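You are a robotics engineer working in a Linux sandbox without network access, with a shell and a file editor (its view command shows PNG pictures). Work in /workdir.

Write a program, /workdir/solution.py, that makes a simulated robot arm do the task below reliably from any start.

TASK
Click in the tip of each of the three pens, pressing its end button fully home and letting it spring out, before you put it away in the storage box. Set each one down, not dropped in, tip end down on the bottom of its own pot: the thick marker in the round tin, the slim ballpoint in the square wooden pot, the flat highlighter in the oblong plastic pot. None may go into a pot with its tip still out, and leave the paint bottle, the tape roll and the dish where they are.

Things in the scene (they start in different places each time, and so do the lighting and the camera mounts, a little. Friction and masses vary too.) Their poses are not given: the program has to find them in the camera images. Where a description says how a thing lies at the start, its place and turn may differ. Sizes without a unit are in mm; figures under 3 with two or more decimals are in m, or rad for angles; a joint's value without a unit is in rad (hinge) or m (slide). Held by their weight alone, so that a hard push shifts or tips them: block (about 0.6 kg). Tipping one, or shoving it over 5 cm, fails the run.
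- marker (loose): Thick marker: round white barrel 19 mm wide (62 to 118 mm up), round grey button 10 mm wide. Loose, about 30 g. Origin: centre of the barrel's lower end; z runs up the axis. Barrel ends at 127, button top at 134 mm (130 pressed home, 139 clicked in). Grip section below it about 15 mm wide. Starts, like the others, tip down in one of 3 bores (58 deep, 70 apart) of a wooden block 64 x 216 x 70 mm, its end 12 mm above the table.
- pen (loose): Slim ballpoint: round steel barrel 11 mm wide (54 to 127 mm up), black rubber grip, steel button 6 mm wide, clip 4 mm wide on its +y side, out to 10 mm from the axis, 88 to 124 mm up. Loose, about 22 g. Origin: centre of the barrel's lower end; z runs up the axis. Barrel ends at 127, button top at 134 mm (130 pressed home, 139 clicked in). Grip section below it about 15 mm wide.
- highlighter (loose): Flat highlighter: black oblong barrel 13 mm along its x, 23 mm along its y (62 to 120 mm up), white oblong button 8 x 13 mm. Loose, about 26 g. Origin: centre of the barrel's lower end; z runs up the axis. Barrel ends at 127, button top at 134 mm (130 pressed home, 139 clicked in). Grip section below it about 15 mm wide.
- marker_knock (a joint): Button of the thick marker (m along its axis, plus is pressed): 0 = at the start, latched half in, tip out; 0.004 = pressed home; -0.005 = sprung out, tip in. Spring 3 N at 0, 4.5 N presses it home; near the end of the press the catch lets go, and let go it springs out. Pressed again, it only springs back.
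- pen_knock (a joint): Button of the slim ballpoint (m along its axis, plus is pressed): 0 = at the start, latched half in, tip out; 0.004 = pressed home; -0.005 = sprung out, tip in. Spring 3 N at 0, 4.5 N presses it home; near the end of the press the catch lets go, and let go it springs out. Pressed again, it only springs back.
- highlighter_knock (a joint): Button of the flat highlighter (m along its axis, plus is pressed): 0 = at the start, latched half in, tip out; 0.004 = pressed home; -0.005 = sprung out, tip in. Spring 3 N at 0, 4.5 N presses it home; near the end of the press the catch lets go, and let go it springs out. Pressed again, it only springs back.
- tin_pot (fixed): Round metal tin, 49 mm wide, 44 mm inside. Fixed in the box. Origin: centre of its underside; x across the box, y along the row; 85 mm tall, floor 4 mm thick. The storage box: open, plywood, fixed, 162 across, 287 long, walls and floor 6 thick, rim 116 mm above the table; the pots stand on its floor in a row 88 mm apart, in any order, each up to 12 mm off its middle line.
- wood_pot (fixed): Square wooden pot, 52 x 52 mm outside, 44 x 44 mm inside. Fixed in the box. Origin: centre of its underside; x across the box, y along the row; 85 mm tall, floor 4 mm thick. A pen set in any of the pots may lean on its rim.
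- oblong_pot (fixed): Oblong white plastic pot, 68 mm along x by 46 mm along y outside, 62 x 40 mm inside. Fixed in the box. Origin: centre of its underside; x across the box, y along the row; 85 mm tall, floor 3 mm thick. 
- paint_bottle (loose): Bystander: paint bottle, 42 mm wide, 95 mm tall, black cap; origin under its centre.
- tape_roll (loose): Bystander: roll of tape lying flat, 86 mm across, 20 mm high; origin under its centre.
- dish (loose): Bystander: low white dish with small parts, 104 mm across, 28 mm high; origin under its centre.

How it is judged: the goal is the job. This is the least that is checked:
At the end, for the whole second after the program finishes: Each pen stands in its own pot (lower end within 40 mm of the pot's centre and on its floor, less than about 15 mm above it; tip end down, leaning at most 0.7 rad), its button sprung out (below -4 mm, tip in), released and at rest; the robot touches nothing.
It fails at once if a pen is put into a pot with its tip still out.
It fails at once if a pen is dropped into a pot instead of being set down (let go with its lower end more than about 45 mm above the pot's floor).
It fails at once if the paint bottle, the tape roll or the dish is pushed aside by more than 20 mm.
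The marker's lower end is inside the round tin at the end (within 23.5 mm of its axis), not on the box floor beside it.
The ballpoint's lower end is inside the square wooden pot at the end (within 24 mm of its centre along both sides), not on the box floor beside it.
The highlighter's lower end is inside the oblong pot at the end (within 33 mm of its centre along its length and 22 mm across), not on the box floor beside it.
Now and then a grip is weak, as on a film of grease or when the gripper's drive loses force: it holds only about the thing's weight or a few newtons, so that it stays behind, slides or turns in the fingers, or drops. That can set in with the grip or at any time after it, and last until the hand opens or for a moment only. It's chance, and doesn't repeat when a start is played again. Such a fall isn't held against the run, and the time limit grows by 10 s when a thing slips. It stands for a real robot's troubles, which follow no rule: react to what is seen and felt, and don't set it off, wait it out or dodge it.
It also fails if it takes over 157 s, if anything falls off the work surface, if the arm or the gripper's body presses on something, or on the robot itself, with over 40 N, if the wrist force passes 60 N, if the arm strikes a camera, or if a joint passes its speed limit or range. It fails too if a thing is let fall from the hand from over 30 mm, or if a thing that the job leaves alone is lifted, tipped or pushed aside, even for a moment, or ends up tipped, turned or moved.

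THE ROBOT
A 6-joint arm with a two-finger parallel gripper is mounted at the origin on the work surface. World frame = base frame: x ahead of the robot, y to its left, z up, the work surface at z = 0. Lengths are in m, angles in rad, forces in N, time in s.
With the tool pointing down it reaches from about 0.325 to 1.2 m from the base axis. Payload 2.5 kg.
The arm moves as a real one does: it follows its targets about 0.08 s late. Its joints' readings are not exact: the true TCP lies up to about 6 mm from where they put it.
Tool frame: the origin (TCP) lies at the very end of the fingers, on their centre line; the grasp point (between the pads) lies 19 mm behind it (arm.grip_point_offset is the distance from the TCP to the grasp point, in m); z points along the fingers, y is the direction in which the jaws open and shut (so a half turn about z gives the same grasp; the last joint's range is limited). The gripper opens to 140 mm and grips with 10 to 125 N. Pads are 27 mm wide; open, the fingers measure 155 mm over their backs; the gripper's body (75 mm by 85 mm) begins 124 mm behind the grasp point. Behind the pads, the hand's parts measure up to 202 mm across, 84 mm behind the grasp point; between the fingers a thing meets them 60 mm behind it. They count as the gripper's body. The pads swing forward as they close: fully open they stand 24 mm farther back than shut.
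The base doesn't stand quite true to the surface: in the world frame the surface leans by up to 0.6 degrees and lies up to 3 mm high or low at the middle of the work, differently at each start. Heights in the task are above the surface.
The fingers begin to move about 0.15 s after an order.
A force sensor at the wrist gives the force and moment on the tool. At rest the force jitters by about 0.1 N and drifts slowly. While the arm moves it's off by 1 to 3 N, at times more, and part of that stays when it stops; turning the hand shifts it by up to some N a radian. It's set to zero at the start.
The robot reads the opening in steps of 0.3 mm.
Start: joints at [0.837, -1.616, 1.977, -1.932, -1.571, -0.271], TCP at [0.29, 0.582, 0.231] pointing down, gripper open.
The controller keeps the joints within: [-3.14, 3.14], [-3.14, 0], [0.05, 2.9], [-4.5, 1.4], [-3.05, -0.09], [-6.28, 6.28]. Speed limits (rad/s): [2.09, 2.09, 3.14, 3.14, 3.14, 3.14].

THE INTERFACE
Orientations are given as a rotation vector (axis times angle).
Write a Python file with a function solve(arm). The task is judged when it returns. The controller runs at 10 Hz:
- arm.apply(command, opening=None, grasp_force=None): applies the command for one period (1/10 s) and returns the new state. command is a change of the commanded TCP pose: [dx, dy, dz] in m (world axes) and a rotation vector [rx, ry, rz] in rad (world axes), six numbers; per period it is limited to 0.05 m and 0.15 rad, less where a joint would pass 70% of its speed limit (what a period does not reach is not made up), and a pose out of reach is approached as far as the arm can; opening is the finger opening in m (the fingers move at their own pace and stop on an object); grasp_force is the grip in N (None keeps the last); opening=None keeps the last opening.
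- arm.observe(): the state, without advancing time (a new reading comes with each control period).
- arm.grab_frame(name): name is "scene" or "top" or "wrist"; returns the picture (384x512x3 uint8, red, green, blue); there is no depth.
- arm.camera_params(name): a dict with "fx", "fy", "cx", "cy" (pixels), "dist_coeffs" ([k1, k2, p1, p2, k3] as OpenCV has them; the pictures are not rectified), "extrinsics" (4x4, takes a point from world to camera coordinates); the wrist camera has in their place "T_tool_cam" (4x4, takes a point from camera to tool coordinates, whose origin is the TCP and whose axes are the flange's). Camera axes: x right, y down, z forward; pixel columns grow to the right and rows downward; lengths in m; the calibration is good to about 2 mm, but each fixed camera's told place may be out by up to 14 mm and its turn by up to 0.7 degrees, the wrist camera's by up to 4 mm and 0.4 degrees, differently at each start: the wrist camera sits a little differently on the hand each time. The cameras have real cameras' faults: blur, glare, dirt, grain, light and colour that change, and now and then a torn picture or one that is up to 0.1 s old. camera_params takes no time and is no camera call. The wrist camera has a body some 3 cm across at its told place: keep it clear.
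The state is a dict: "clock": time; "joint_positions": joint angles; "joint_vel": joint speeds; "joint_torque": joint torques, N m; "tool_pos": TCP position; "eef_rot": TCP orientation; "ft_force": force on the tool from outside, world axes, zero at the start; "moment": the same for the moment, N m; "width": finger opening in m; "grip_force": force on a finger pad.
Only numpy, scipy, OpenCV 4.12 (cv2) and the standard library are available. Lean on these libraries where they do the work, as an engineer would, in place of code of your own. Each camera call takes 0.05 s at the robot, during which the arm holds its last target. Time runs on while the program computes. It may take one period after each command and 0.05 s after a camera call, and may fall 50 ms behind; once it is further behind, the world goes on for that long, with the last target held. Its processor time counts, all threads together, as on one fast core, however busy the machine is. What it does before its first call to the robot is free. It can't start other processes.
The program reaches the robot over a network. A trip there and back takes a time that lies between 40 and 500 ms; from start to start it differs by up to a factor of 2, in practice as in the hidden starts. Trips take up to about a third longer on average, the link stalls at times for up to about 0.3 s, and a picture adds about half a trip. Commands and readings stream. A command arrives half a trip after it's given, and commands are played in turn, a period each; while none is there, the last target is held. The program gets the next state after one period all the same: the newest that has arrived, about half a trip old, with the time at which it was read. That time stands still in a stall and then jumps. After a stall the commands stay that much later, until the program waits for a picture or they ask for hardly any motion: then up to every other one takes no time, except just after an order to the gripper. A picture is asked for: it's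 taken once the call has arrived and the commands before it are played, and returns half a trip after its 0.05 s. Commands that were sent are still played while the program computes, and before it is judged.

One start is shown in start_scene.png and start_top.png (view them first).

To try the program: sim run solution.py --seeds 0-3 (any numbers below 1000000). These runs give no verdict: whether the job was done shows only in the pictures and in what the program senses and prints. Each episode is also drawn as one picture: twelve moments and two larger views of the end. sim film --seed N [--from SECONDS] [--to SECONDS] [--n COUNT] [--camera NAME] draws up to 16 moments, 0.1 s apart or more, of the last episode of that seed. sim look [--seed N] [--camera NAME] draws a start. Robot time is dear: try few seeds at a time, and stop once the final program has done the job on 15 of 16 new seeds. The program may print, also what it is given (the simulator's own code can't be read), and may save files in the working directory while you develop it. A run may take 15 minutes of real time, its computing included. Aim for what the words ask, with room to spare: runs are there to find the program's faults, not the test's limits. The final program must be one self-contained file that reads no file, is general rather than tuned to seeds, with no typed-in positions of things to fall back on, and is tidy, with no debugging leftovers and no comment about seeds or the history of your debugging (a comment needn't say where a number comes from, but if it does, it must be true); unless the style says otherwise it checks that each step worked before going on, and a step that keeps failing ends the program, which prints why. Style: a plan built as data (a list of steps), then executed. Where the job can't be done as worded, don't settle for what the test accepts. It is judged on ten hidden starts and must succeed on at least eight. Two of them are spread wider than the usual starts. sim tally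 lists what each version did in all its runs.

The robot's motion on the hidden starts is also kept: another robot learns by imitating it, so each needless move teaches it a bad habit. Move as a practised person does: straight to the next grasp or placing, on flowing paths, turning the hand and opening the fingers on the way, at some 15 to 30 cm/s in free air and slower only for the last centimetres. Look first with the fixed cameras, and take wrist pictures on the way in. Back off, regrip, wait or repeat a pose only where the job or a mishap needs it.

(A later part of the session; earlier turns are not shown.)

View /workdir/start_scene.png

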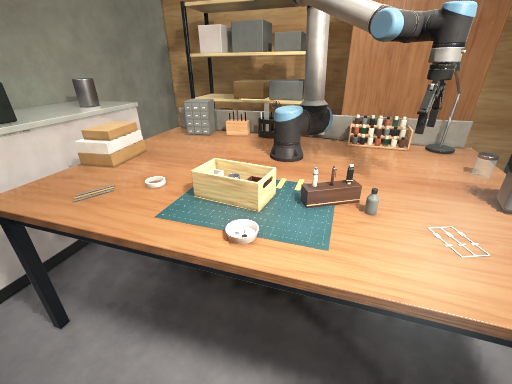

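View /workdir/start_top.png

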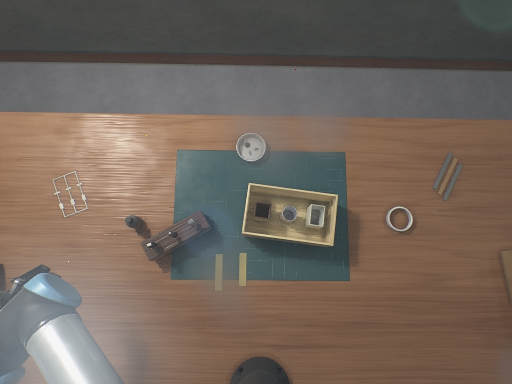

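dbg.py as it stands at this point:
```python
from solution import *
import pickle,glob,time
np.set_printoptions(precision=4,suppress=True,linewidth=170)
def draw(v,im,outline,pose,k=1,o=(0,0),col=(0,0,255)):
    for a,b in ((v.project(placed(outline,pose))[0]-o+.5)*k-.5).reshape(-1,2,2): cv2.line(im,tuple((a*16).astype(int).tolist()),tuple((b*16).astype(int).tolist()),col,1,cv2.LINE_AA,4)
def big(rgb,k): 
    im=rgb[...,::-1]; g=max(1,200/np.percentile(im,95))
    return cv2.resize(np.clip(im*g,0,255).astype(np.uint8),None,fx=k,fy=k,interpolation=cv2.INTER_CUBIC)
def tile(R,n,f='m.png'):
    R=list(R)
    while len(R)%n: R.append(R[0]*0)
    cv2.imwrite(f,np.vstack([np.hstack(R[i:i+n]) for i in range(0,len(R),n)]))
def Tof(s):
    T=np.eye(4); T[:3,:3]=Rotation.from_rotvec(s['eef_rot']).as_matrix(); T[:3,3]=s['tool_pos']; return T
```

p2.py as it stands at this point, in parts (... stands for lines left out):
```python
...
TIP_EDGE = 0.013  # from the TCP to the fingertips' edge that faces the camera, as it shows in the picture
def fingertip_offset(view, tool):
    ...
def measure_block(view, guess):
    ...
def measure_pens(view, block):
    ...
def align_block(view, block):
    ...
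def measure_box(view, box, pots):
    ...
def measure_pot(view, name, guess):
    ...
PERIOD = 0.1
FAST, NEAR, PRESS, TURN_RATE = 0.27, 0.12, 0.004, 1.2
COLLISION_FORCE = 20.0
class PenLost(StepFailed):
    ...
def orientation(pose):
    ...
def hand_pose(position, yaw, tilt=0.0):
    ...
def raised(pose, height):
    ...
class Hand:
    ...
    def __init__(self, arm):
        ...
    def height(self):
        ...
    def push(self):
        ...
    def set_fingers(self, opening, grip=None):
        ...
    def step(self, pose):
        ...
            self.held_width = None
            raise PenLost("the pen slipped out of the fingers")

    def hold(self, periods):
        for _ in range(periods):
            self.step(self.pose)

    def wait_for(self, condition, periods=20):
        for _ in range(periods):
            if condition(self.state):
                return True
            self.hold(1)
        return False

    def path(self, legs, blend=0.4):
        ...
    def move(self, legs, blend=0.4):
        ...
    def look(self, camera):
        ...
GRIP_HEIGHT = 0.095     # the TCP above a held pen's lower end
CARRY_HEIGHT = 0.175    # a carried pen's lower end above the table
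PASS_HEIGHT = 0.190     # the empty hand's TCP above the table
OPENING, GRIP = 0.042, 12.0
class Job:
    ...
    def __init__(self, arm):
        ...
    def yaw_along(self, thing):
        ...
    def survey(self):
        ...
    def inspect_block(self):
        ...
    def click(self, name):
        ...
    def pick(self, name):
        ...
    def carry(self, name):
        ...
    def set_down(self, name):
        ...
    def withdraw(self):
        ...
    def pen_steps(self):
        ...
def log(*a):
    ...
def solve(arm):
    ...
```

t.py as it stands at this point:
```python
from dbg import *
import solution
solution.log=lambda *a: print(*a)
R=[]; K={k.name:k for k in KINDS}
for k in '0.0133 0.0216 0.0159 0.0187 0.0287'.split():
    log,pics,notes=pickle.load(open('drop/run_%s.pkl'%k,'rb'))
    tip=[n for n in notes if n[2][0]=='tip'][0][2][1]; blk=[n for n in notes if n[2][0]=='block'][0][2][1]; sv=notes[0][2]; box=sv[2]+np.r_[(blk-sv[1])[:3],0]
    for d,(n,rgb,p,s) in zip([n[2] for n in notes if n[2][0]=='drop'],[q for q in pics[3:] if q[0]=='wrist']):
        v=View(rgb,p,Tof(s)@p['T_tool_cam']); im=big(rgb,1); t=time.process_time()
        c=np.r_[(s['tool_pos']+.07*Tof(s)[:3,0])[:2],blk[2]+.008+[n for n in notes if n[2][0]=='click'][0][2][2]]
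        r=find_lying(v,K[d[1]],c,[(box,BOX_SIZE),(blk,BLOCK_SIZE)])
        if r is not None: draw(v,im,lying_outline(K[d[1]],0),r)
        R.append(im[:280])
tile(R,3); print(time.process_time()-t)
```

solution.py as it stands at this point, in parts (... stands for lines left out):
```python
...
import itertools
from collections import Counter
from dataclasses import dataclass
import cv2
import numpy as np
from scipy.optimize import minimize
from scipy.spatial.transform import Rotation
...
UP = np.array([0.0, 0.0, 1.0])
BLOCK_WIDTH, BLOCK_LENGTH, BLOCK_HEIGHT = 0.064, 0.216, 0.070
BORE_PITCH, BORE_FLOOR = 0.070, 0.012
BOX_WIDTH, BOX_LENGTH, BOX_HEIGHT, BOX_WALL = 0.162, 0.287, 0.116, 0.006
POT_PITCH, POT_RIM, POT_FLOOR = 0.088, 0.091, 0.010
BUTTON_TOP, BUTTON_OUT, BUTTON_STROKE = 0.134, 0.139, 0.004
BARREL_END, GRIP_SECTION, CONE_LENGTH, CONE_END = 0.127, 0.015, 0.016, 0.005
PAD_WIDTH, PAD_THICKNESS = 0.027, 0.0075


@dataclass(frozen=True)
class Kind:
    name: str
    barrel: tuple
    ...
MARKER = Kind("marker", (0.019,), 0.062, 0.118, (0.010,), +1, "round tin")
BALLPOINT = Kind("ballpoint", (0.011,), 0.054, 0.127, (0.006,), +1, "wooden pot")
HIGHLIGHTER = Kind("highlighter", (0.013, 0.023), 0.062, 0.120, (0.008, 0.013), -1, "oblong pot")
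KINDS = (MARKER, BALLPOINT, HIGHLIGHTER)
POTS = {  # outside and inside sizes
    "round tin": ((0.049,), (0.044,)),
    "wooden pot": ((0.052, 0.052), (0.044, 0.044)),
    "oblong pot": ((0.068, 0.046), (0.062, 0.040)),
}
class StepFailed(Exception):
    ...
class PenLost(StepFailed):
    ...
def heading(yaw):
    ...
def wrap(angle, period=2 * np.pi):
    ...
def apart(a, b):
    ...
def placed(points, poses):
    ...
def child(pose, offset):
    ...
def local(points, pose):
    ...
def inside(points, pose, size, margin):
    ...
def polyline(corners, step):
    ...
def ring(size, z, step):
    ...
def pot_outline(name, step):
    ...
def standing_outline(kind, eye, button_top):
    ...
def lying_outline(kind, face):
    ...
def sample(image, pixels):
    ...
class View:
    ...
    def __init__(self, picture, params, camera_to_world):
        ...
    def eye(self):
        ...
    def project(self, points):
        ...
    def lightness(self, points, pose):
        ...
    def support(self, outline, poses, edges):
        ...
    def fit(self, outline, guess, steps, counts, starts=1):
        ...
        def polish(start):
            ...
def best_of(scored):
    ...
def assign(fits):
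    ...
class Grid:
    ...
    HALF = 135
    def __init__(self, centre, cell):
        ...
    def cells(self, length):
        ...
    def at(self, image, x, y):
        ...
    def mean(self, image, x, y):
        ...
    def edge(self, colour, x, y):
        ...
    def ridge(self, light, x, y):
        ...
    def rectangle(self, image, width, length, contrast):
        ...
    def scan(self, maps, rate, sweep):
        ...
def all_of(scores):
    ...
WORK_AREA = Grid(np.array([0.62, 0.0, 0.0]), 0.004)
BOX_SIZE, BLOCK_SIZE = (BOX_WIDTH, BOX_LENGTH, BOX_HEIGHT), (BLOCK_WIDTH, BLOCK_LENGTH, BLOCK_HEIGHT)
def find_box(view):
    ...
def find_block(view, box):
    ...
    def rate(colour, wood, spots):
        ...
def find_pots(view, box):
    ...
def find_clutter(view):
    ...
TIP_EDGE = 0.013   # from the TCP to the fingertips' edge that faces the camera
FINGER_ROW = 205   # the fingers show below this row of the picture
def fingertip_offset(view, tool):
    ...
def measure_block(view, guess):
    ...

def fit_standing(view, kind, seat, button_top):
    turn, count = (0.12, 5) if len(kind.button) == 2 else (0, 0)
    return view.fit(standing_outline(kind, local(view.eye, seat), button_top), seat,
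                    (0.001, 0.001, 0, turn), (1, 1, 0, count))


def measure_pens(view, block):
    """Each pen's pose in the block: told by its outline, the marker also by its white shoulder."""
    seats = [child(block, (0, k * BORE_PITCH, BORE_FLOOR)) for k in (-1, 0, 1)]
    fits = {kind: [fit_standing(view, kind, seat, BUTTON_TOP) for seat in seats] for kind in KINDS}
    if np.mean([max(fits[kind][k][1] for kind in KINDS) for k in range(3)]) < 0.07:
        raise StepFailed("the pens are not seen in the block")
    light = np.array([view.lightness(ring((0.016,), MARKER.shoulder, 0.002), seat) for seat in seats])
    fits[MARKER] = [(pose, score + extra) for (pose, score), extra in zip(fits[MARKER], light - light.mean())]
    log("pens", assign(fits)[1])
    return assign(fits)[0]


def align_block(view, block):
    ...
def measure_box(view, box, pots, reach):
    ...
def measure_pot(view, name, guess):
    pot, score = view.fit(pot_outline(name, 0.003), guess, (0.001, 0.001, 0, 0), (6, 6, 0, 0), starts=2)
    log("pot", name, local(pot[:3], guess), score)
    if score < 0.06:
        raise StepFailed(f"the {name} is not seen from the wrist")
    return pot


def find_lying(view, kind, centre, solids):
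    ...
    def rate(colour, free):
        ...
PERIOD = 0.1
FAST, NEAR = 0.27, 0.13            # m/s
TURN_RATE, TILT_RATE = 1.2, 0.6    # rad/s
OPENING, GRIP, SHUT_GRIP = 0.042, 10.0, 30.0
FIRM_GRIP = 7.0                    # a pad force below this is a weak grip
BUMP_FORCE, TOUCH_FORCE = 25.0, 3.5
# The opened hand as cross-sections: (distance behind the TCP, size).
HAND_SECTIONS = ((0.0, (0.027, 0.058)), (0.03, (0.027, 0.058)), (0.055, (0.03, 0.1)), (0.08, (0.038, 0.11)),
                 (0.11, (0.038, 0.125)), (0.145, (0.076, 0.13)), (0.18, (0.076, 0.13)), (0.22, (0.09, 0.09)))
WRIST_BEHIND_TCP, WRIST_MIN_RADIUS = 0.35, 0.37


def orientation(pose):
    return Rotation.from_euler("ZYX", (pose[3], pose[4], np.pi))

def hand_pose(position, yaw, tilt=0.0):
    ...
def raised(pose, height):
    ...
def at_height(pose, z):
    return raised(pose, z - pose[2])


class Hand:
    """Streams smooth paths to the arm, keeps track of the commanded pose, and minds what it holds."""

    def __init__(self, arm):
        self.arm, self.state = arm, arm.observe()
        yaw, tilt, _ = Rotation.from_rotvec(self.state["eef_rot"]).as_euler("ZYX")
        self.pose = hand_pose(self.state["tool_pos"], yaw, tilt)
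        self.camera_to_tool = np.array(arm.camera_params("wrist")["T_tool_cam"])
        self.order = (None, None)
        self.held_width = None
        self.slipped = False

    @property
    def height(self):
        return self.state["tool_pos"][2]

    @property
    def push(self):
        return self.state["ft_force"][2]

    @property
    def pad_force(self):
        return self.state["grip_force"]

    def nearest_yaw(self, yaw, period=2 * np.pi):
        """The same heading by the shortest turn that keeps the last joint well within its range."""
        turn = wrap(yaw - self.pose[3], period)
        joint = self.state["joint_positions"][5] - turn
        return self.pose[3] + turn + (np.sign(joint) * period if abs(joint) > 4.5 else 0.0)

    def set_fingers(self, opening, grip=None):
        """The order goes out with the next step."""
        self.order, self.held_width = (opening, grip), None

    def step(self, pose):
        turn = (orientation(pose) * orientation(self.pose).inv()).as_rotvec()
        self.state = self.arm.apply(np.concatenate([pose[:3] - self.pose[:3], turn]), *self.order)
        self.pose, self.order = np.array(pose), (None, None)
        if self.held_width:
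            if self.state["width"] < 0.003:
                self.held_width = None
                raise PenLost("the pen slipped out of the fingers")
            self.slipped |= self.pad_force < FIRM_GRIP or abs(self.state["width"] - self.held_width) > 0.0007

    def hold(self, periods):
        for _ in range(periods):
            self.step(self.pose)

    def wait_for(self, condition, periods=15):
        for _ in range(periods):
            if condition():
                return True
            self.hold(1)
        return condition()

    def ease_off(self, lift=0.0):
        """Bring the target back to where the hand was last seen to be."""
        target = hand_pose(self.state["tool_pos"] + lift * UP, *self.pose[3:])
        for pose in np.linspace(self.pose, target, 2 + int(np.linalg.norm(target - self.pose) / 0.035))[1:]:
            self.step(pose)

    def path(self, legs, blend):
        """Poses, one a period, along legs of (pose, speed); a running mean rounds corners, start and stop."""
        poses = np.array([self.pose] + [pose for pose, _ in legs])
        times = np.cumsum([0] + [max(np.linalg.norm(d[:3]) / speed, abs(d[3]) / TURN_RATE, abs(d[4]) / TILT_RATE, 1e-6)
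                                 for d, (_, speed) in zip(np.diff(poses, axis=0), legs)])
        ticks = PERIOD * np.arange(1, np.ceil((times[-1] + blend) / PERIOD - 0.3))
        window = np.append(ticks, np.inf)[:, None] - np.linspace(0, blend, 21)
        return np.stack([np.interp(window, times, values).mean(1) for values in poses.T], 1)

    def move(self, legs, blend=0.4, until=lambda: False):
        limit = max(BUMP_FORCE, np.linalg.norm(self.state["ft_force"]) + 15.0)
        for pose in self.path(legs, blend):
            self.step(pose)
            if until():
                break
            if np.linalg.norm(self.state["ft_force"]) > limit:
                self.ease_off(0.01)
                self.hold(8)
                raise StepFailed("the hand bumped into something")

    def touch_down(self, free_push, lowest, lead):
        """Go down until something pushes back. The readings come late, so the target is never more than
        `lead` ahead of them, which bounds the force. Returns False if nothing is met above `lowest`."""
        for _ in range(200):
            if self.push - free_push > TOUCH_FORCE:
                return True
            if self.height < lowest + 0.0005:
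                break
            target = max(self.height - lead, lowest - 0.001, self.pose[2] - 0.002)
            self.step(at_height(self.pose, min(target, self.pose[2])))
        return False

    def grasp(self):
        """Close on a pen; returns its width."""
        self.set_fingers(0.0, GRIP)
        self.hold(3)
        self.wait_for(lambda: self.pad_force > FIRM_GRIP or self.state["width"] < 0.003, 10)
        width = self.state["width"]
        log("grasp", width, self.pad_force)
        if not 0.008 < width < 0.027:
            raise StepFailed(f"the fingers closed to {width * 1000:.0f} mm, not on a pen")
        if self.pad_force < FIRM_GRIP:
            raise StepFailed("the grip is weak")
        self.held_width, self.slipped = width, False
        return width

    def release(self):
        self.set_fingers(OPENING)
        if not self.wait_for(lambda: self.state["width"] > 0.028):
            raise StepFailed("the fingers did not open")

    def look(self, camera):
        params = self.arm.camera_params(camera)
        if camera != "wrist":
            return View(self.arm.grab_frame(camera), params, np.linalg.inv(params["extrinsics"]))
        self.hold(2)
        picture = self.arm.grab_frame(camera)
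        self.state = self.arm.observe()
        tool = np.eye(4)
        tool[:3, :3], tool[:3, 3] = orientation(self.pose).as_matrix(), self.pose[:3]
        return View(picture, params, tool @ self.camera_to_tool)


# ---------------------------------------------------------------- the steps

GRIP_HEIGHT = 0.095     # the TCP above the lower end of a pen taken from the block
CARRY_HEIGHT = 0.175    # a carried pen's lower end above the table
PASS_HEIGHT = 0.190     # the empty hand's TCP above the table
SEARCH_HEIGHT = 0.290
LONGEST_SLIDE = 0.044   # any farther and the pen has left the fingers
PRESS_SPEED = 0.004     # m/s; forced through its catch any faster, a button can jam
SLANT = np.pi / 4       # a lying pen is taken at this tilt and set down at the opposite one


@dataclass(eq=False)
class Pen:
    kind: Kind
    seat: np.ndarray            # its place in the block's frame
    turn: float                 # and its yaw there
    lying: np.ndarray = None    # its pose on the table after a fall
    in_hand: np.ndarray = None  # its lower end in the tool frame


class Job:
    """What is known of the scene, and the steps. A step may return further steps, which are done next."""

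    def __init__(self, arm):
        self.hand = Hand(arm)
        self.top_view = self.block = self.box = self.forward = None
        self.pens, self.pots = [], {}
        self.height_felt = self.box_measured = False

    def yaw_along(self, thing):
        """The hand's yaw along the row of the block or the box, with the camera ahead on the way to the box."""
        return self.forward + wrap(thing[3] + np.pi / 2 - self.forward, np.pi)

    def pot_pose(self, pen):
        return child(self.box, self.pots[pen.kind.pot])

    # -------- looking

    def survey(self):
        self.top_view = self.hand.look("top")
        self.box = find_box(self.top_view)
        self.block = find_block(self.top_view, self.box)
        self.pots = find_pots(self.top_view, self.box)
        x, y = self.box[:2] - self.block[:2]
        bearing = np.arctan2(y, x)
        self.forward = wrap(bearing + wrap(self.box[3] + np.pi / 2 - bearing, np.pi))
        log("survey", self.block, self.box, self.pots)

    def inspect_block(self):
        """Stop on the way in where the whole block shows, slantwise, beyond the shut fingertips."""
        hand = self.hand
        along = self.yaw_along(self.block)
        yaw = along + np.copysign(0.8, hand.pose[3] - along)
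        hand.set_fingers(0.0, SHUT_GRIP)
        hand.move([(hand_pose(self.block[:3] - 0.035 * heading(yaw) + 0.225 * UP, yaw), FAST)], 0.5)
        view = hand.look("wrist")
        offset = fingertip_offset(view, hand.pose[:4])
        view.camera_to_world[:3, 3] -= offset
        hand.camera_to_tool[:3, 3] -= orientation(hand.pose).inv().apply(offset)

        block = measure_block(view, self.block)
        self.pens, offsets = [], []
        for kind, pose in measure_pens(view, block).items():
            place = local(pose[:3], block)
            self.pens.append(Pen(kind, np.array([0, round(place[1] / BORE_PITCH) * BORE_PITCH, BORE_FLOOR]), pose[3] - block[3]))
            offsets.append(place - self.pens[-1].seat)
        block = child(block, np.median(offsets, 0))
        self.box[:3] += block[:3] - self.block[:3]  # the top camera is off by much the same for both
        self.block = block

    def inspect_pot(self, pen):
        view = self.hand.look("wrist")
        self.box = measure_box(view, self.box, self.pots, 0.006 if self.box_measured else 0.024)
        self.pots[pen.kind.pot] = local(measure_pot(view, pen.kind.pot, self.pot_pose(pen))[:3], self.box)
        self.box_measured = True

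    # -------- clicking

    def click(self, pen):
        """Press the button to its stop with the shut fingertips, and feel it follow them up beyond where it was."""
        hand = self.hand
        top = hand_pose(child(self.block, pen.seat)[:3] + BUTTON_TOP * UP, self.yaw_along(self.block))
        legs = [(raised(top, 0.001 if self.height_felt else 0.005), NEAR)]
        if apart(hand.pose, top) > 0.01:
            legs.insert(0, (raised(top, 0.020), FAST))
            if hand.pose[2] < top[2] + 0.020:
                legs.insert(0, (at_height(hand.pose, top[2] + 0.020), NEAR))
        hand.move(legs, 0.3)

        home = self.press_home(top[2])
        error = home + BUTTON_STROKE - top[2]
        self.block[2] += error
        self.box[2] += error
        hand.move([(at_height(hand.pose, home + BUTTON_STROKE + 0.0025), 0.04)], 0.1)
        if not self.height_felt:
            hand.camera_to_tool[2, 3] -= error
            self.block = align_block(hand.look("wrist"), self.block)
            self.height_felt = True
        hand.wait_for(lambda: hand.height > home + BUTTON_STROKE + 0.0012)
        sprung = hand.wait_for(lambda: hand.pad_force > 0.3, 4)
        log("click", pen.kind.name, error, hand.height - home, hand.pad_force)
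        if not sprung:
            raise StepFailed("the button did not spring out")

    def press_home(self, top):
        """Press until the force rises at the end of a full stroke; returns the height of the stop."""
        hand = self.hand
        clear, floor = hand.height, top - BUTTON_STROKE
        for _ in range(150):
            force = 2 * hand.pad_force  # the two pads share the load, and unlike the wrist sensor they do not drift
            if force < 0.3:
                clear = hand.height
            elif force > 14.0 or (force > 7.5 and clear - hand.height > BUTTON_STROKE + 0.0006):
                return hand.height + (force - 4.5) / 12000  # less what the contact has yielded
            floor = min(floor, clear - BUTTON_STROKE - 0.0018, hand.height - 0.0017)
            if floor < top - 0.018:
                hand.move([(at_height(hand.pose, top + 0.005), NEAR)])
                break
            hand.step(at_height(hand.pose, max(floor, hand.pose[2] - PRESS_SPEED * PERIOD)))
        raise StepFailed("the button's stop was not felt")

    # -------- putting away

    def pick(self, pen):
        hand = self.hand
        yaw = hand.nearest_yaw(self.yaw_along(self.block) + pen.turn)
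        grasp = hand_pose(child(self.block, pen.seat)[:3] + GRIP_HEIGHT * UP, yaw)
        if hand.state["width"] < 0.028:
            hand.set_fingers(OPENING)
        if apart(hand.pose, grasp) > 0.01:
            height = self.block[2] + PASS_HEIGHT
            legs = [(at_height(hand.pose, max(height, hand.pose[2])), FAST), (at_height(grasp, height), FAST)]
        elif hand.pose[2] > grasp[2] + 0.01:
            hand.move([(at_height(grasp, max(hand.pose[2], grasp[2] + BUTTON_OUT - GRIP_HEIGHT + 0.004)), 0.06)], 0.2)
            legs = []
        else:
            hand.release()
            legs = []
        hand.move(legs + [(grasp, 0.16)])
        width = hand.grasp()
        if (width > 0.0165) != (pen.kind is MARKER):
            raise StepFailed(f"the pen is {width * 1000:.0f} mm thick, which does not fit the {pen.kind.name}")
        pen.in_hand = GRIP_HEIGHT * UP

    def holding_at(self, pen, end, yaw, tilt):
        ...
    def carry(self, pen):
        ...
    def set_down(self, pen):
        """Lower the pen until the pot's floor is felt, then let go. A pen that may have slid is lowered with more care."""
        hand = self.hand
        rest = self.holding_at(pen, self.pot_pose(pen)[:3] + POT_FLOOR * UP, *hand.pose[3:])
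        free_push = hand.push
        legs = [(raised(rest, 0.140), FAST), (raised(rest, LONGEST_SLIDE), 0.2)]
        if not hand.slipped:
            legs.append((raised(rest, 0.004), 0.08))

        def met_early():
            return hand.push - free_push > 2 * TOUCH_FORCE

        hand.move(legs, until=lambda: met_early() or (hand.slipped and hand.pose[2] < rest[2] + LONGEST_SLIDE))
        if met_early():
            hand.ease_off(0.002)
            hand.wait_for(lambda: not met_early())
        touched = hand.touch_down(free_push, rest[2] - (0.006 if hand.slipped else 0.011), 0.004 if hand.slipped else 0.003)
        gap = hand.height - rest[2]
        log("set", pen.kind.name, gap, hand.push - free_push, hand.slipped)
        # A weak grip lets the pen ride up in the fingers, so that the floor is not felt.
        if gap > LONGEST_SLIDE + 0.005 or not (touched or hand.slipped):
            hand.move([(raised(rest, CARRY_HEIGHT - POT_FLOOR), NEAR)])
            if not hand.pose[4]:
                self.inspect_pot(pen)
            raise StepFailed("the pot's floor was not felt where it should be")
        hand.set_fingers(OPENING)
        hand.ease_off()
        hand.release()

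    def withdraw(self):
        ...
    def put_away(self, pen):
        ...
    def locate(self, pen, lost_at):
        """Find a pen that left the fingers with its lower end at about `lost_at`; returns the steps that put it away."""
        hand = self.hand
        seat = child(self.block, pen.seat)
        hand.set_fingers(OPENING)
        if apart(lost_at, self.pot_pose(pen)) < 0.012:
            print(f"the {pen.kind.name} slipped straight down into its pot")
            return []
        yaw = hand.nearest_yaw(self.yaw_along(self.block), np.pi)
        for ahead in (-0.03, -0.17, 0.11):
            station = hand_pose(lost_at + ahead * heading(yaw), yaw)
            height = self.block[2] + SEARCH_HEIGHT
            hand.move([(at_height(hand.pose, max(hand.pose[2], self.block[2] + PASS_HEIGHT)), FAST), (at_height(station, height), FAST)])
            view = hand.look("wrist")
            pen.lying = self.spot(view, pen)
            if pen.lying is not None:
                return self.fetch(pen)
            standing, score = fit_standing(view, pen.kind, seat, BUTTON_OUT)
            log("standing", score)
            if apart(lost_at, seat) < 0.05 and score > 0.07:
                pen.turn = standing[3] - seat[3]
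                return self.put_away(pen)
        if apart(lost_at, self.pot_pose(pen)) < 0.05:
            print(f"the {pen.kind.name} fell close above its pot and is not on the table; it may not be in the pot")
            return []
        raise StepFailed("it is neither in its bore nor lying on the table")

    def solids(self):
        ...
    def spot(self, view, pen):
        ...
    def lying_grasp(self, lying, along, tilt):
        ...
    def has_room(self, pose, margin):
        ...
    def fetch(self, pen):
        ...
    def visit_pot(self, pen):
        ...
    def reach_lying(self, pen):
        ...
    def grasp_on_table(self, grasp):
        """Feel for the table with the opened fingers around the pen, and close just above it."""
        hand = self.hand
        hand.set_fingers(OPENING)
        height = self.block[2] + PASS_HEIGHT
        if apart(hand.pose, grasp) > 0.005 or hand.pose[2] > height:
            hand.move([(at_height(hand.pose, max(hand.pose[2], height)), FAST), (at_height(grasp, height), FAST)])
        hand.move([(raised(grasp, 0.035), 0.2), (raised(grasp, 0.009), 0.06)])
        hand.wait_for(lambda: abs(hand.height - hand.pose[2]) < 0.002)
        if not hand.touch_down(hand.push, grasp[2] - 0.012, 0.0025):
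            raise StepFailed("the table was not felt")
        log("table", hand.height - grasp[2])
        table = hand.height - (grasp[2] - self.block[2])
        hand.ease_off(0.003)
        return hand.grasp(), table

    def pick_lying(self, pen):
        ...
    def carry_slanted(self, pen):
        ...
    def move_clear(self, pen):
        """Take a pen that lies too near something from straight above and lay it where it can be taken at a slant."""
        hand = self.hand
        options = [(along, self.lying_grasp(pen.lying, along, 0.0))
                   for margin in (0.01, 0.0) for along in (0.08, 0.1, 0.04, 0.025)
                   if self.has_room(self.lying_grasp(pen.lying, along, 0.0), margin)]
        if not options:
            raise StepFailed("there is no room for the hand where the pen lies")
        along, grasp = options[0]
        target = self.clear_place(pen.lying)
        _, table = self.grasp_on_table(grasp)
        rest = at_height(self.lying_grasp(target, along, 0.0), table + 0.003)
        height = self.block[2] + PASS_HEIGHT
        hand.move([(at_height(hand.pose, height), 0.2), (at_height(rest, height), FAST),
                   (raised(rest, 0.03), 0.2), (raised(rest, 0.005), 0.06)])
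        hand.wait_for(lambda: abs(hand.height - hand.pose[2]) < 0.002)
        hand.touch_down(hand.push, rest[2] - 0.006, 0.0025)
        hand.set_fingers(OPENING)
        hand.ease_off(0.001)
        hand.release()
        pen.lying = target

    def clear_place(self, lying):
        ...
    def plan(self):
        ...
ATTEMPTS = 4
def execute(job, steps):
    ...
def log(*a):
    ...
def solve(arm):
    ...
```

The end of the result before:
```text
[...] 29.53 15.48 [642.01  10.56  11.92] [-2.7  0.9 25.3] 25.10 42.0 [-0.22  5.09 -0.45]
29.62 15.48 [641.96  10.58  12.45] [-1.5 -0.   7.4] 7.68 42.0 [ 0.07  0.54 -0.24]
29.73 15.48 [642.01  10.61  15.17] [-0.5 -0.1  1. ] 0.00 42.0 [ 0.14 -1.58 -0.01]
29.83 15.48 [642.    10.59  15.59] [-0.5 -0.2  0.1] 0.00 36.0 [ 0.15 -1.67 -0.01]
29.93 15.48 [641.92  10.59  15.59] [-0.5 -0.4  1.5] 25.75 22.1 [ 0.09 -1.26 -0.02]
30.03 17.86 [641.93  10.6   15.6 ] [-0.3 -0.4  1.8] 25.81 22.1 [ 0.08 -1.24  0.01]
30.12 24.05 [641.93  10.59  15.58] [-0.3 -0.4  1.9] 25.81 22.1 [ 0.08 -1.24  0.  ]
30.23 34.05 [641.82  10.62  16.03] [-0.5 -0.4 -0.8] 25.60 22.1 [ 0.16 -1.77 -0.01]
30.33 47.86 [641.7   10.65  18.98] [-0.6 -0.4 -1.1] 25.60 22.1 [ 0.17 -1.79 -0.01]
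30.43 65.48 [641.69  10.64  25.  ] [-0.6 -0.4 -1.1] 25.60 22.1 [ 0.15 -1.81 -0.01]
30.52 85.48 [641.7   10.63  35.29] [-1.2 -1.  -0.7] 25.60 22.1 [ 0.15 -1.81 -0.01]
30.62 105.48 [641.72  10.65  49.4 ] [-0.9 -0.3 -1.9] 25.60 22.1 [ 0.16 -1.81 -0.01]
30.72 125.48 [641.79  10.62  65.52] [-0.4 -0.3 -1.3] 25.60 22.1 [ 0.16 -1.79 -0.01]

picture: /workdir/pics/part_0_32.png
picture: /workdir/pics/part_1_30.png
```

```bash
cd /workdir; python3 - <<'E'
s=open('solution.py').read()
s=s.replace("            hand.step(at_height(hand.pose, max(floor, hand.pose[2] - PRESS_SPEED * PERIOD)))","""            speed = CATCH_SPEED if hand.pose[2] < min(clear, top + 0.02) - 0.0024 and (force > 0.3 or self.height_felt and hand.pose[2] < top - 0.002) else PRESS_SPEED
            hand.step(at_height(hand.pose, max(floor, hand.pose[2] - speed * PERIOD)))""")
s+='''
CATCH_SPEED=.0015
def solve(arm):
    job=Job(arm); execute(job, [(job.survey,), (job.inspect_block,)]); execute(job,job.plan()[:3])
'''
open('probe.py','w').write(s+open('rec.py').read())
E
cat > prof.py <<'E'
from dbg import *
import os,sys
for f in sorted(glob.glob('d/run*'),key=os.path.getmtime)[-int(sys.argv[1]):]:
    log,pics,notes=pickle.load(open(f,'rb')); t0=0
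    for t,_,a in notes:
        if a[0]=='click':
            S=[s for c,o,s in log if t0+.6<s['clock']<=t and s['grip_force']>.2]; t0=t
            k=np.argmin([s['tool_pos'][2] for s in S]); z0=S[0]['tool_pos'][2]
            print(f[6:13],a[1][:4],'OK ' if a[-1]>.3 else 'BAD','%.1f'%((z0-S[k]['tool_pos'][2])*1e3),' '.join('%.1f'%(2*s['grip_force']) for s in S[2:k+1]))
E
sim run probe.py --seeds 33-37 | grep -E "seed .*:|click .*:"; python3 prof.py 5
```

```text
seed 33: ran (19.37 s, 0.39 s of it while the program computed)
seed 34: ran (20.76 s, 0.32 s of it while the program computed)
seed 35: ran (19.49 s, 0.45 s of it while the program computed)
seed 36: ran (20.19 s, 0.38 s of it while the program computed)
seed 37: ran (19.07 s, 0.37 s of it while the program computed)
seed 33 drawn, picture: /workdir/pics/film_56_33.png
seed 34 drawn, picture: /workdir/pics/film_56_34.png
seed 35 drawn, picture: /workdir/pics/film_56_35.png
seed 36 drawn, picture: /workdir/pics/film_56_36.png
seed 37 drawn, picture: /workdir/pics/film_56_37.png
0.01280 ball OK  4.7 3.0 3.1 3.3 4.0 5.1 5.5 5.8 5.8 4.6 4.9 5.4 3.9 3.8 4.1 4.5 5.0 5.4 5.9 6.4 4.1 4.3 5.2 6.1 7.0 7.8 8.9 9.6
0.01280 high OK  4.7 3.0 3.1 3.3 3.8 3.6 3.8 3.4 4.5 4.8 5.3 5.8 6.3 4.2 4.9 5.4 5.9 4.6 5.1 4.2 5.0 5.3 5.2 6.4 7.5 8.2 8.2 10.1
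0.01280 mark OK  4.6 3.0 3.1 3.4 3.8 3.7 4.0 4.4 4.9 5.4 4.9 5.3 5.6 6.2 6.7 4.5 5.0 5.4 3.7 4.0 4.5 4.8 5.7 6.6 7.6 8.7
0.02946 high OK  4.7 3.0 3.1 3.5 3.3 5.0 4.0 3.8 6.1 6.7 7.2 3.8 3.7 4.3 5.0 5.2 4.4 4.2 4.8 5.1 5.5 6.0 7.1 8.1 9.1 10.1
0.02946 mark OK  4.7 3.0 3.1 3.3 3.8 3.9 4.2 4.8 5.3 5.8 3.9 3.9 3.5 4.7 5.0 5.4 6.1 6.6 3.9 4.0 3.9 4.0 4.3 5.7 6.8 7.8 8.9 9.9
0.02946 ball OK  4.7 3.0 3.1 3.4 4.5 6.0 3.8 3.9 4.3 4.4 5.2 6.0 4.3 4.1 4.5 4.9 5.3 5.8 6.3 5.4 6.4 7.2 8.0 9.2 10.0
0.02395 high OK  4.6 3.0 3.1 3.5 3.7 4.7 4.9 5.4 5.9 6.4 5.3 5.8 6.2 6.7 3.5 4.4 4.9 5.3 5.8 6.4 3.9 4.0 5.2 6.3 7.3 8.3 9.2
0.02395 mark OK  4.7 3.0 3.1 3.3 3.3 3.6 3.7 4.3 4.6 3.9 4.3 4.8 5.3 5.8 5.0 4.7 5.9 3.9 3.7 3.9 4.1 4.6 4.9 5.2 6.3 7.3 8.3 9.4
0.02395 ball OK  4.8 3.0 3.1 3.3 3.4 3.7 4.4 4.8 5.3 5.8 3.5 4.5 5.6 3.6 5.6 5.8 4.9 5.6 6.0 6.2 3.8 5.1 6.0 6.8 7.7 8.8 9.5
-0.0205 ball OK  4.7 3.1 3.1 3.6 3.3 3.7 4.1 4.0 4.4 4.1 4.4 4.9 5.4 5.8 6.3 4.9 5.4 3.7 4.1 4.9 6.0 7.0 7.9 8.9 9.8
-0.0205 mark OK  4.6 3.0 3.1 3.5 3.8 3.6 4.1 4.1 4.4 5.1 3.5 3.9 4.8 5.1 5.6 3.8 4.0 4.1 4.5 4.9 5.3 5.7 5.8 6.8 8.0 8.9 10.0
-0.0205 high OK  4.7 3.0 3.1 3.4 3.5 4.0 4.8 5.2 5.7 6.3 4.1 5.1 5.3 5.9 6.4 7.0 3.9 4.6 4.9 5.5 6.1 3.9 5.7 6.5 7.8 8.9 10.0
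0.02335 ball OK  4.8 3.0 3.1 3.2 3.6 3.9 4.8 5.0 5.5 5.9 3.9 4.2 4.0 4.0 4.4 4.8 5.3 5.8 6.3 4.1 5.1 4.9 5.5 6.1 6.9 7.8 8.7
0.02335 high OK  4.6 3.0 3.1 3.2 3.5 3.5 3.6 3.4 3.7 3.6 3.8 3.8 3.6 4.1 3.6 3.9 4.3 4.8 5.3 5.7 6.3 4.2 4.2 4.4 4.9 5.3 6.0 6.9 7.8 8.8
0.02335 mark OK  4.7 3.0 3.0 3.0 3.1 3.1 3.1 3.2 3.4 3.4 3.3 3.8 3.7 3.3 3.7 3.7 4.0 4.5 4.9 5.5 6.0 3.5 4.7 5.1 3.6 4.4 4.8 4.0 4.5 4.9 6.0 6.8 7.9 8.9 9.2
```

View /workdir/pics/part_0_32.png

View /workdir/pics/part_1_30.png

```bash
cd /workdir; sim film --seed 32 --from 29.3 --to 29.8 --n 6 --camera wrist;  sim film --seed 32 --from 27 --to 29.8 --n 4 --camera scene
```

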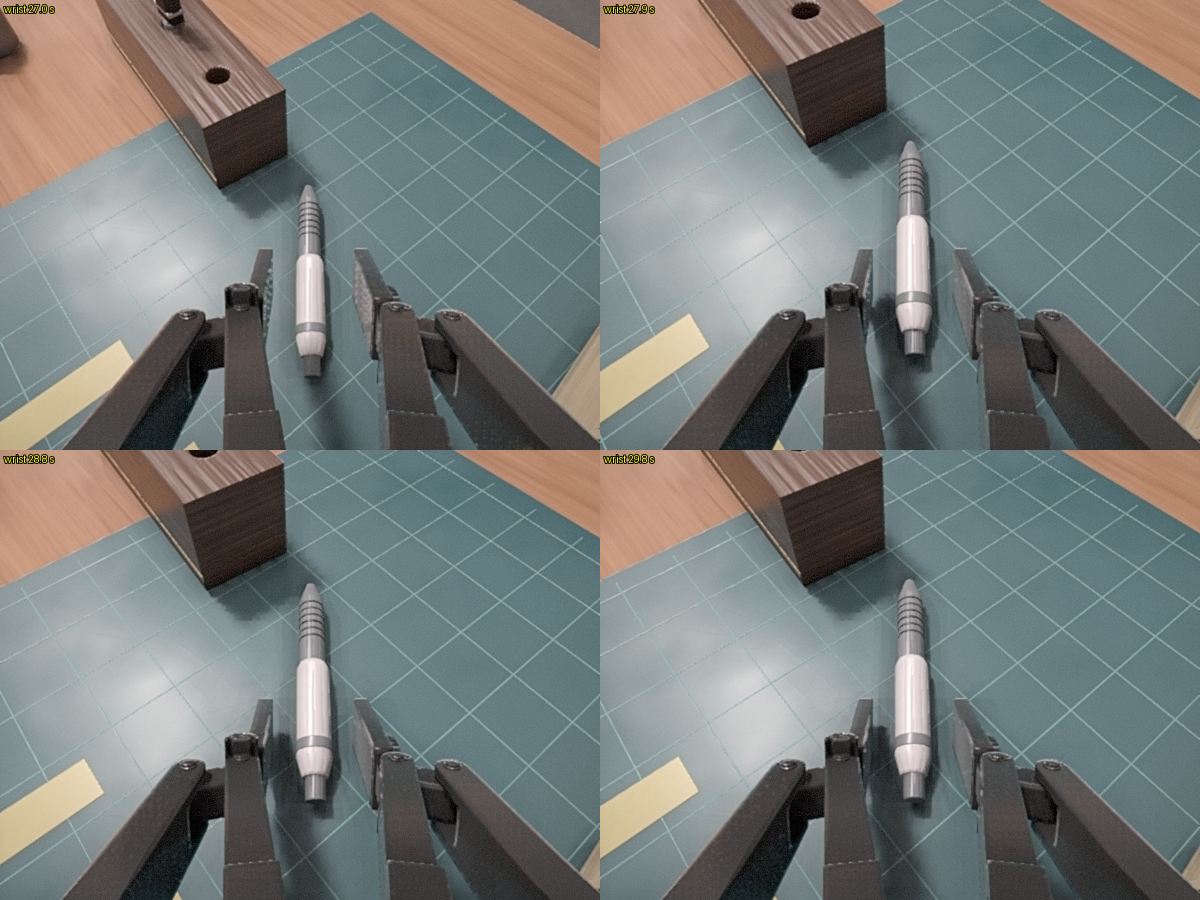

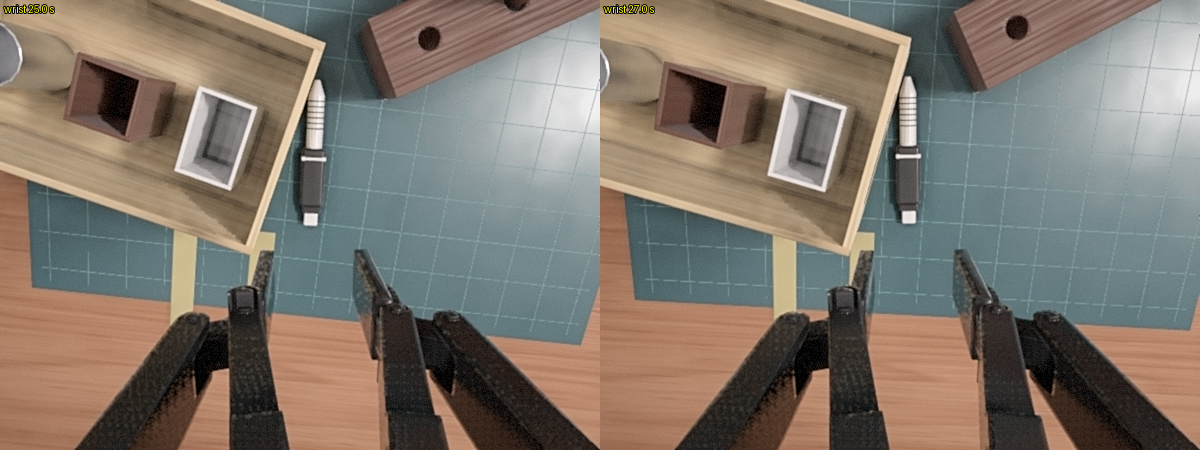

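```text
picture: /workdir/pics/part_2_32.png
picture: /workdir/pics/part_3_32.png
```

```bash
cd /workdir; python3 - <<'E'
s=open('solution.py').read()
a=s.index("    def press_home("); b=s.index("    # -------- putting away")
s=s[:a]+'''    def press_home(self, top):
        """Press, creeping through the catch, until the force rises after a full stroke; returns the stop's height."""
        hand = self.hand
        clear = hand.pose[2]  # the lowest height known to be above the button
        for _ in range(200):
            force = 2 * hand.pad_force  # the two pads share the load, and unlike the wrist sensor they do not drift
            if force < 0.3:
                clear = min(clear, hand.height)
            elif force > 12.0 or (force > 8.0 and clear - hand.height > BUTTON_STROKE + 0.0006):
                return hand.height + (force - 4.5) / 14000  # where it was before the contact yielded
            if hand.height < top - 0.015:
                break
            briskly = max(clear - FREE_TRAVEL, hand.pose[2] - PRESS_SPEED * PERIOD)
            hand.step(at_height(hand.pose, min(briskly, hand.pose[2] - CATCH_SPEED * PERIOD)))
        hand.move([(at_height(hand.pose, top + 0.006), NEAR)])
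        hand.hold(8)
        raise StepFailed("the button's stop was not felt")

'''+s[b:]
s=s.replace("PRESS_SPEED = 0.004     # m/s; forced through its catch any faster, a button can jam","""FREE_TRAVEL = 0.0024    # the target can go this far below a button's top before its catch is met
PRESS_SPEED = 0.010
CATCH_SPEED = 0.0015    # the catch sticks and slips; forced through it, a button can jam""")
s=s.replace("0.001 if self.height_felt else 0.005","0.0008 if self.height_felt else 0.006")
s=s.replace("def wait_for(self, condition, periods=15)","def wait_for(self, condition, periods=20)")
s=s.replace('''        self.hold(3)
        self.wait_for(lambda: self.pad_force > FIRM_GRIP or self.state["width"] < 0.003, 10)
''','''        self.hold(1)
        self.wait_for(lambda: self.state["width"] < 0.027)
        self.wait_for(lambda: self.pad_force > FIRM_GRIP or self.state["width"] < 0.003, 4)
''')
s=s.replace('''        pen.in_hand = GRIP_HEIGHT * UP
''','''        if width < HIGHLIGHTER.barrel[0] + 0.0005:  # the fingers tell the two slimmer pens apart more surely than the camera
            felt = min(KINDS, key=lambda kind: abs(kind.barrel[0] - PAD_GIVE - width))
            other = next(p for p in self.pens if p.kind is felt)
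            other.kind, pen.kind = pen.kind, felt
        pen.in_hand = GRIP_HEIGHT * UP
''').replace("PAD_WIDTH, PAD_THICKNESS = 0.027, 0.0075","PAD_WIDTH, PAD_THICKNESS, PAD_GIVE = 0.027, 0.0075, 0.0007")
s=s.replace('''        touched = hand.touch_down(free_push, rest[2] - (0.006 if hand.slipped else 0.011), 0.004 if hand.slipped else 0.003)
''','''        touched = hand.touch_down(free_push, rest[2] - (0.006 if hand.slipped else 0.011))
''')
s=s.replace('''    def touch_down(self, free_push, lowest, lead):
        """Go down until something pushes back. The readings come late, so the target is never more than
        `lead` ahead of them, which bounds the force. Returns False if nothing is met above `lowest`."""
        for _ in range(200):
''','''    def touch_down(self, free_push, lowest):
        """Go down until something pushes back; False if nothing does above `lowest`. The readings come late,
        so the target stays only a little ahead of them, which bounds the force. A tilted hand is the stiffer."""
        lead = 0.0013 if self.pose[4] else 0.003
        for _ in range(250):
''')
s=s.replace("grasp[2] - 0.012, 0.0025)","grasp[2] - 0.012)").replace("rest[2] - 0.006, 0.0025)","rest[2] - 0.006)")
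s=s.replace("(raised(grasp, 0.009), 0.06)","(raised(grasp, 0.006), 0.06)")
s=s.replace("for along in (0.08, 0.1, 0.04, 0.025)","for along in (0.08, 0.1, 0.115, 0.04, 0.025)")
s=s.replace("""HAND_SECTIONS = ((0.0, (0.027, 0.058)), (0.03, (0.027, 0.058)), (0.055, (0.03, 0.1)), (0.08, (0.038, 0.11)),
                 (0.11, (0.038, 0.125)),""","""HAND_SECTIONS = ((0.0, (0.027, 0.058)), (0.03, (0.027, 0.058)), (0.055, (0.03, 0.09)), (0.08, (0.038, 0.1)),
                 (0.11, (0.038, 0.108)),""")
s=s.replace("(0.001, 0.001, 0, 0), (6, 6, 0, 0), starts=2)","(0.001, 0.001, 0, 0), (8, 8, 0, 0), starts=2)")
s=s.replace('''            pen.lying = self.spot(view, pen)
            if pen.lying is not None:
                return self.fetch(pen)
            standing, score = fit_standing(view, pen.kind, seat, BUTTON_OUT)
            log("standing", score)
            if apart(lost_at, seat) < 0.05 and score > 0.07:
                pen.turn = standing[3] - seat[3]
                return self.put_away(pen)
''','''            standing = find_standing(view, pen.kind, seat) if apart(lost_at, seat) < 0.05 else None
            if standing is not None:
                pen.turn = standing[3] - seat[3]
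                return self.put_away(pen)
            pen.lying = self.spot(view, pen)
            if pen.lying is not None:
                return self.fetch(pen)
''')
s=s.replace('''def measure_pens(view, block):''','''def find_standing(view, kind, seat):
    """The pose of a clicked pen in its bore, or None: its outline has to show, and its button lighter than the block."""
    pose, score = fit_standing(view, kind, seat, BUTTON_OUT)
    button = view.lightness(ring((0.003,), BUTTON_OUT, 0.001), pose)
    wood = view.lightness(ring((0.05,), BLOCK_HEIGHT - BORE_FLOOR, 0.004), seat)
    log("standing", kind.name, score, button - wood)
    return pose if score > 0.07 and button > wood + 0.04 and apart(pose, seat) < 0.004 else None


def measure_pens(view, block):''')
open('solution.py','w').write(s)
E
cat >> rec.py <<'E'
_w=Job.withdraw
def withdraw(self):
    _w(self); a=self.hand.arm; A=a.grab_frame('wrist'); self.hand.hold(8); B=a.grab_frame('wrist'); a.grab_frame('scene')
    f=lambda I: cv2.GaussianBlur(I.astype(np.float32).mean(2)/I.mean(),(0,0),1.5)
    log('END motion',float(np.abs(f(A)-f(B))[:230,180:350].max()))
Job.withdraw=withdraw
E
cat > t.py <<'E'
from dbg import *
import solution
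solution.log=lambda *a: print('   ',*a)
K={k.name:k for k in KINDS}
for k in '0.0133 0.0216 0.0159 0.0187 0.0287'.split():
    log,pics,notes=pickle.load(open('drop/run_%s.pkl'%k,'rb'))
    tip=[n for n in notes if n[2][0]=='tip'][0][2][1]; blk=[n for n in notes if n[2][0]=='block'][0][2][1].copy(); pl=[n[2][1] for n in notes if n[2][0]=='pens'][1]
    e=[n for n in notes if n[2][0]=='click'][0][2][2]; blk[2]+=e; print(k)
    for d,(n,rgb,p,s) in zip([n[2] for n in notes if n[2][0]=='drop'],[q for q in pics[3:] if q[0]=='wrist']):
        T=p['T_tool_cam'].copy(); T[:3,3]-=tip*[1,-1,1]+[0,0,e]
        v=View(rgb,p,Tof(s)@T); find_standing(v,K[d[1]],child(blk,(*pl[d[1]][:2],.012)))
E
python3 t.py
cat solution.py rec.py inj.py > dev.py; echo "WHICH={1:10,3:5}" >> dev.py; sim run dev.py --seeds 32,38-41 | grep -vE "survey|drawn| tip | block |box \[|align|printed"
```

```text
0.0133
    standing highlighter 0.0993542279313289 0.007396996
    standing ballpoint 0.03635612875501967 0.0024033934
    standing marker 0.052282443630317775 -0.050592184
0.0216
    standing ballpoint 0.0 0.0
    standing marker 0.002427747211890973 -0.38970205
    standing highlighter 0.0760173923069886 -0.0008586645
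0.0159
    standing ballpoint 0.05100610295734699 -0.008250654
    standing highlighter 0.09227836198766227 0.074458
    standing marker 0.039712846073928505 0.020430982
0.0187
    standing highlighter 0.033974135453594415 -0.014531314
    standing marker 0.02120408635338704 -0.030702233
    standing ballpoint 0.08406646211108311 -0.007496357
0.0287
    standing highlighter 0.009884665302075326 -0.73972535
    standing marker 0.15430352920490548 0.13452876
    standing ballpoint 0.0267272841049488 -0.1653589
seed 32: stopped at 30.00 s: the force at the wrist passed 60 N (30.0 s, 1.17 s of it while the program computed)
  peaks (forces smoothed over 0.04 s; joint_speed as a share of its limit): {'wrist_N': 61.81, 'joint_speed': 0.38}
    3.0 pens 0.0482
    8.5 click ballpoint -0.0005 0.0067 1.2149
    12.6 click highlighter -0.0001 0.006 1.2426
    16.8 click marker -0.0002 0.0058 1.2604
    18.3 grasp 0.018 12.0861
    19.2 FORCED DROP
    carry marker: the pen slipped out of the fingers
    21.5 lying marker [0.5908 0.1633 0.0118 2.4005] 0.2377
    23.4 pot round tin [0.     0.0001 0.    ] 0.3627
    26.5 lying marker [0.5916 0.1622 0.0118 2.3971] 0.2524
    29.9 table -0.0014
seed 38: stopped at 33.47 s: the force at the wrist passed 60 N (33.47 s, 1.29 s of it while the program computed)
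  peaks (forces smoothed over 0.04 s; joint_speed as a share of its limit): {'wrist_N': 62.88, 'joint_speed': 0.41}
    5.1 pens 0.0177
    10.7 click highlighter -0.0024 0.0068 1.2043
    15.2 click marker -0.0005 0.0065 1.2031
    19.7 click ballpoint -0.0006 0.0057 1.2836
    21.2 grasp 0.0101 13.6431
    22.1 FORCED DROP
    carry ballpoint: the pen slipped out of the fingers
    24.5 lying ballpoint [ 0.5493 -0.1882  0.0128  0.2847] 0.1907
    26.2 pot wooden pot [-0.0024  0.0002  0.    ] 0.2154
    29.8 lying ballpoint [ 0.5481 -0.1871  0.0128  0.2876] 0.1995
    33.3 table -0.0031
seed 39: stopped at 37.63 s: the force at the wrist passed 60 N (37.63 s, 1.49 s of it while the program computed)
  peaks (forces smoothed over 0.04 s; joint_speed as a share of its limit): {'wrist_N': 60.17, 'joint_speed': 0.43}
    3.0 pens 0.2595
    8.7 click marker -0.0007 0.0068 1.2079
    12.8 click ballpoint -0.0006 0.0064 1.2208
    17.2 click highlighter -0.0004 0.0054 1.2968
    19.0 grasp 0.0123 13.7181
    19.9 FORCED DROP
    carry highlighter: the pen slipped out of the fingers
    22.5 lying highlighter [0.4608 0.1789 0.0123 3.0679] 0.2619
    24.7 pot oblong pot [-0.002 -0.     0.   ] 0.2429
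    28.7 lying highlighter [0.4615 0.1759 0.0123 3.0684] 0.2645
    37.5 table -0.003
seed 40: ran (67.19 s, 1.14 s of it while the program computed)
  peaks (forces smoothed over 0.04 s; joint_speed as a share of its limit): {'wrist_N': 25.1, 'joint_speed': 0.6}
    3.7 pens 0.2012
    9.1 click marker 0.0014 0.0067 1.2102
    13.2 click ballpoint 0.0002 0.0063 1.2285
    17.1 click highlighter 0.0004 0.0062 1.2315
    18.8 grasp 0.0123 14.4936
    19.7 FORCED DROP
    carry highlighter: the pen slipped out of the fingers
    22.0 lying highlighter [ 0.5866  0.0555  0.0115 -2.1225] 0.2135
    24.0 pot oblong pot [-0.003  -0.0001  0.    ] 0.2419
    26.9 lying highlighter [ 0.5843  0.0534  0.0115 -2.1145] 0.2385
    32.8 table -0.0014
    33.4 grasp 0.0123 14.4307
    40.7 set highlighter 0.0016 5.36 False
    44.9 grasp 0.0101 13.6219
    47.5 pot wooden pot [-0.0006  0.0001  0.    ] 0.1866
    49.7 set ballpoint 0.0005 6.901 False
    53.0 grasp 0.018 12.568
    53.4 FORCED DROP
    carry marker: the pen slipped out of the fingers
    55.3 standing marker 0.1809 0.20464832
    57.1 grasp 0.018 12.5689
    60.2 pot round tin [-0.0039  0.0001  0.    ] 0.1909
    62.5 set marker 0.0009 7.6296 False
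    65.8 END motion 0.2859
    done
    key 0.01433
seed 41: stopped at 31.51 s: the force at the wrist passed 60 N (31.51 s, 1.18 s of it while the program computed)
  peaks (forces smoothed over 0.04 s; joint_speed as a share of its limit): {'wrist_N': 62.27, 'joint_speed': 0.47}
    4.1 pens 0.2245
    10.1 click marker -0.0028 0.0067 1.2123
    14.3 click ballpoint -0.0009 0.0065 1.2155
    18.3 click highlighter -0.0007 0.0065 1.2102
    19.8 grasp 0.0123 14.9128
    20.7 FORCED DROP
    carry highlighter: the pen slipped out of the fingers
    22.8 lying highlighter [ 0.5378  0.0145  0.0115 -1.0624] 0.2826
    24.8 pot oblong pot [-0.0006 -0.0001  0.    ] 0.3325
    27.8 lying highlighter [ 0.5364  0.0168  0.0115 -1.057 ] 0.3153
    31.4 table -0.0006
5 run
```

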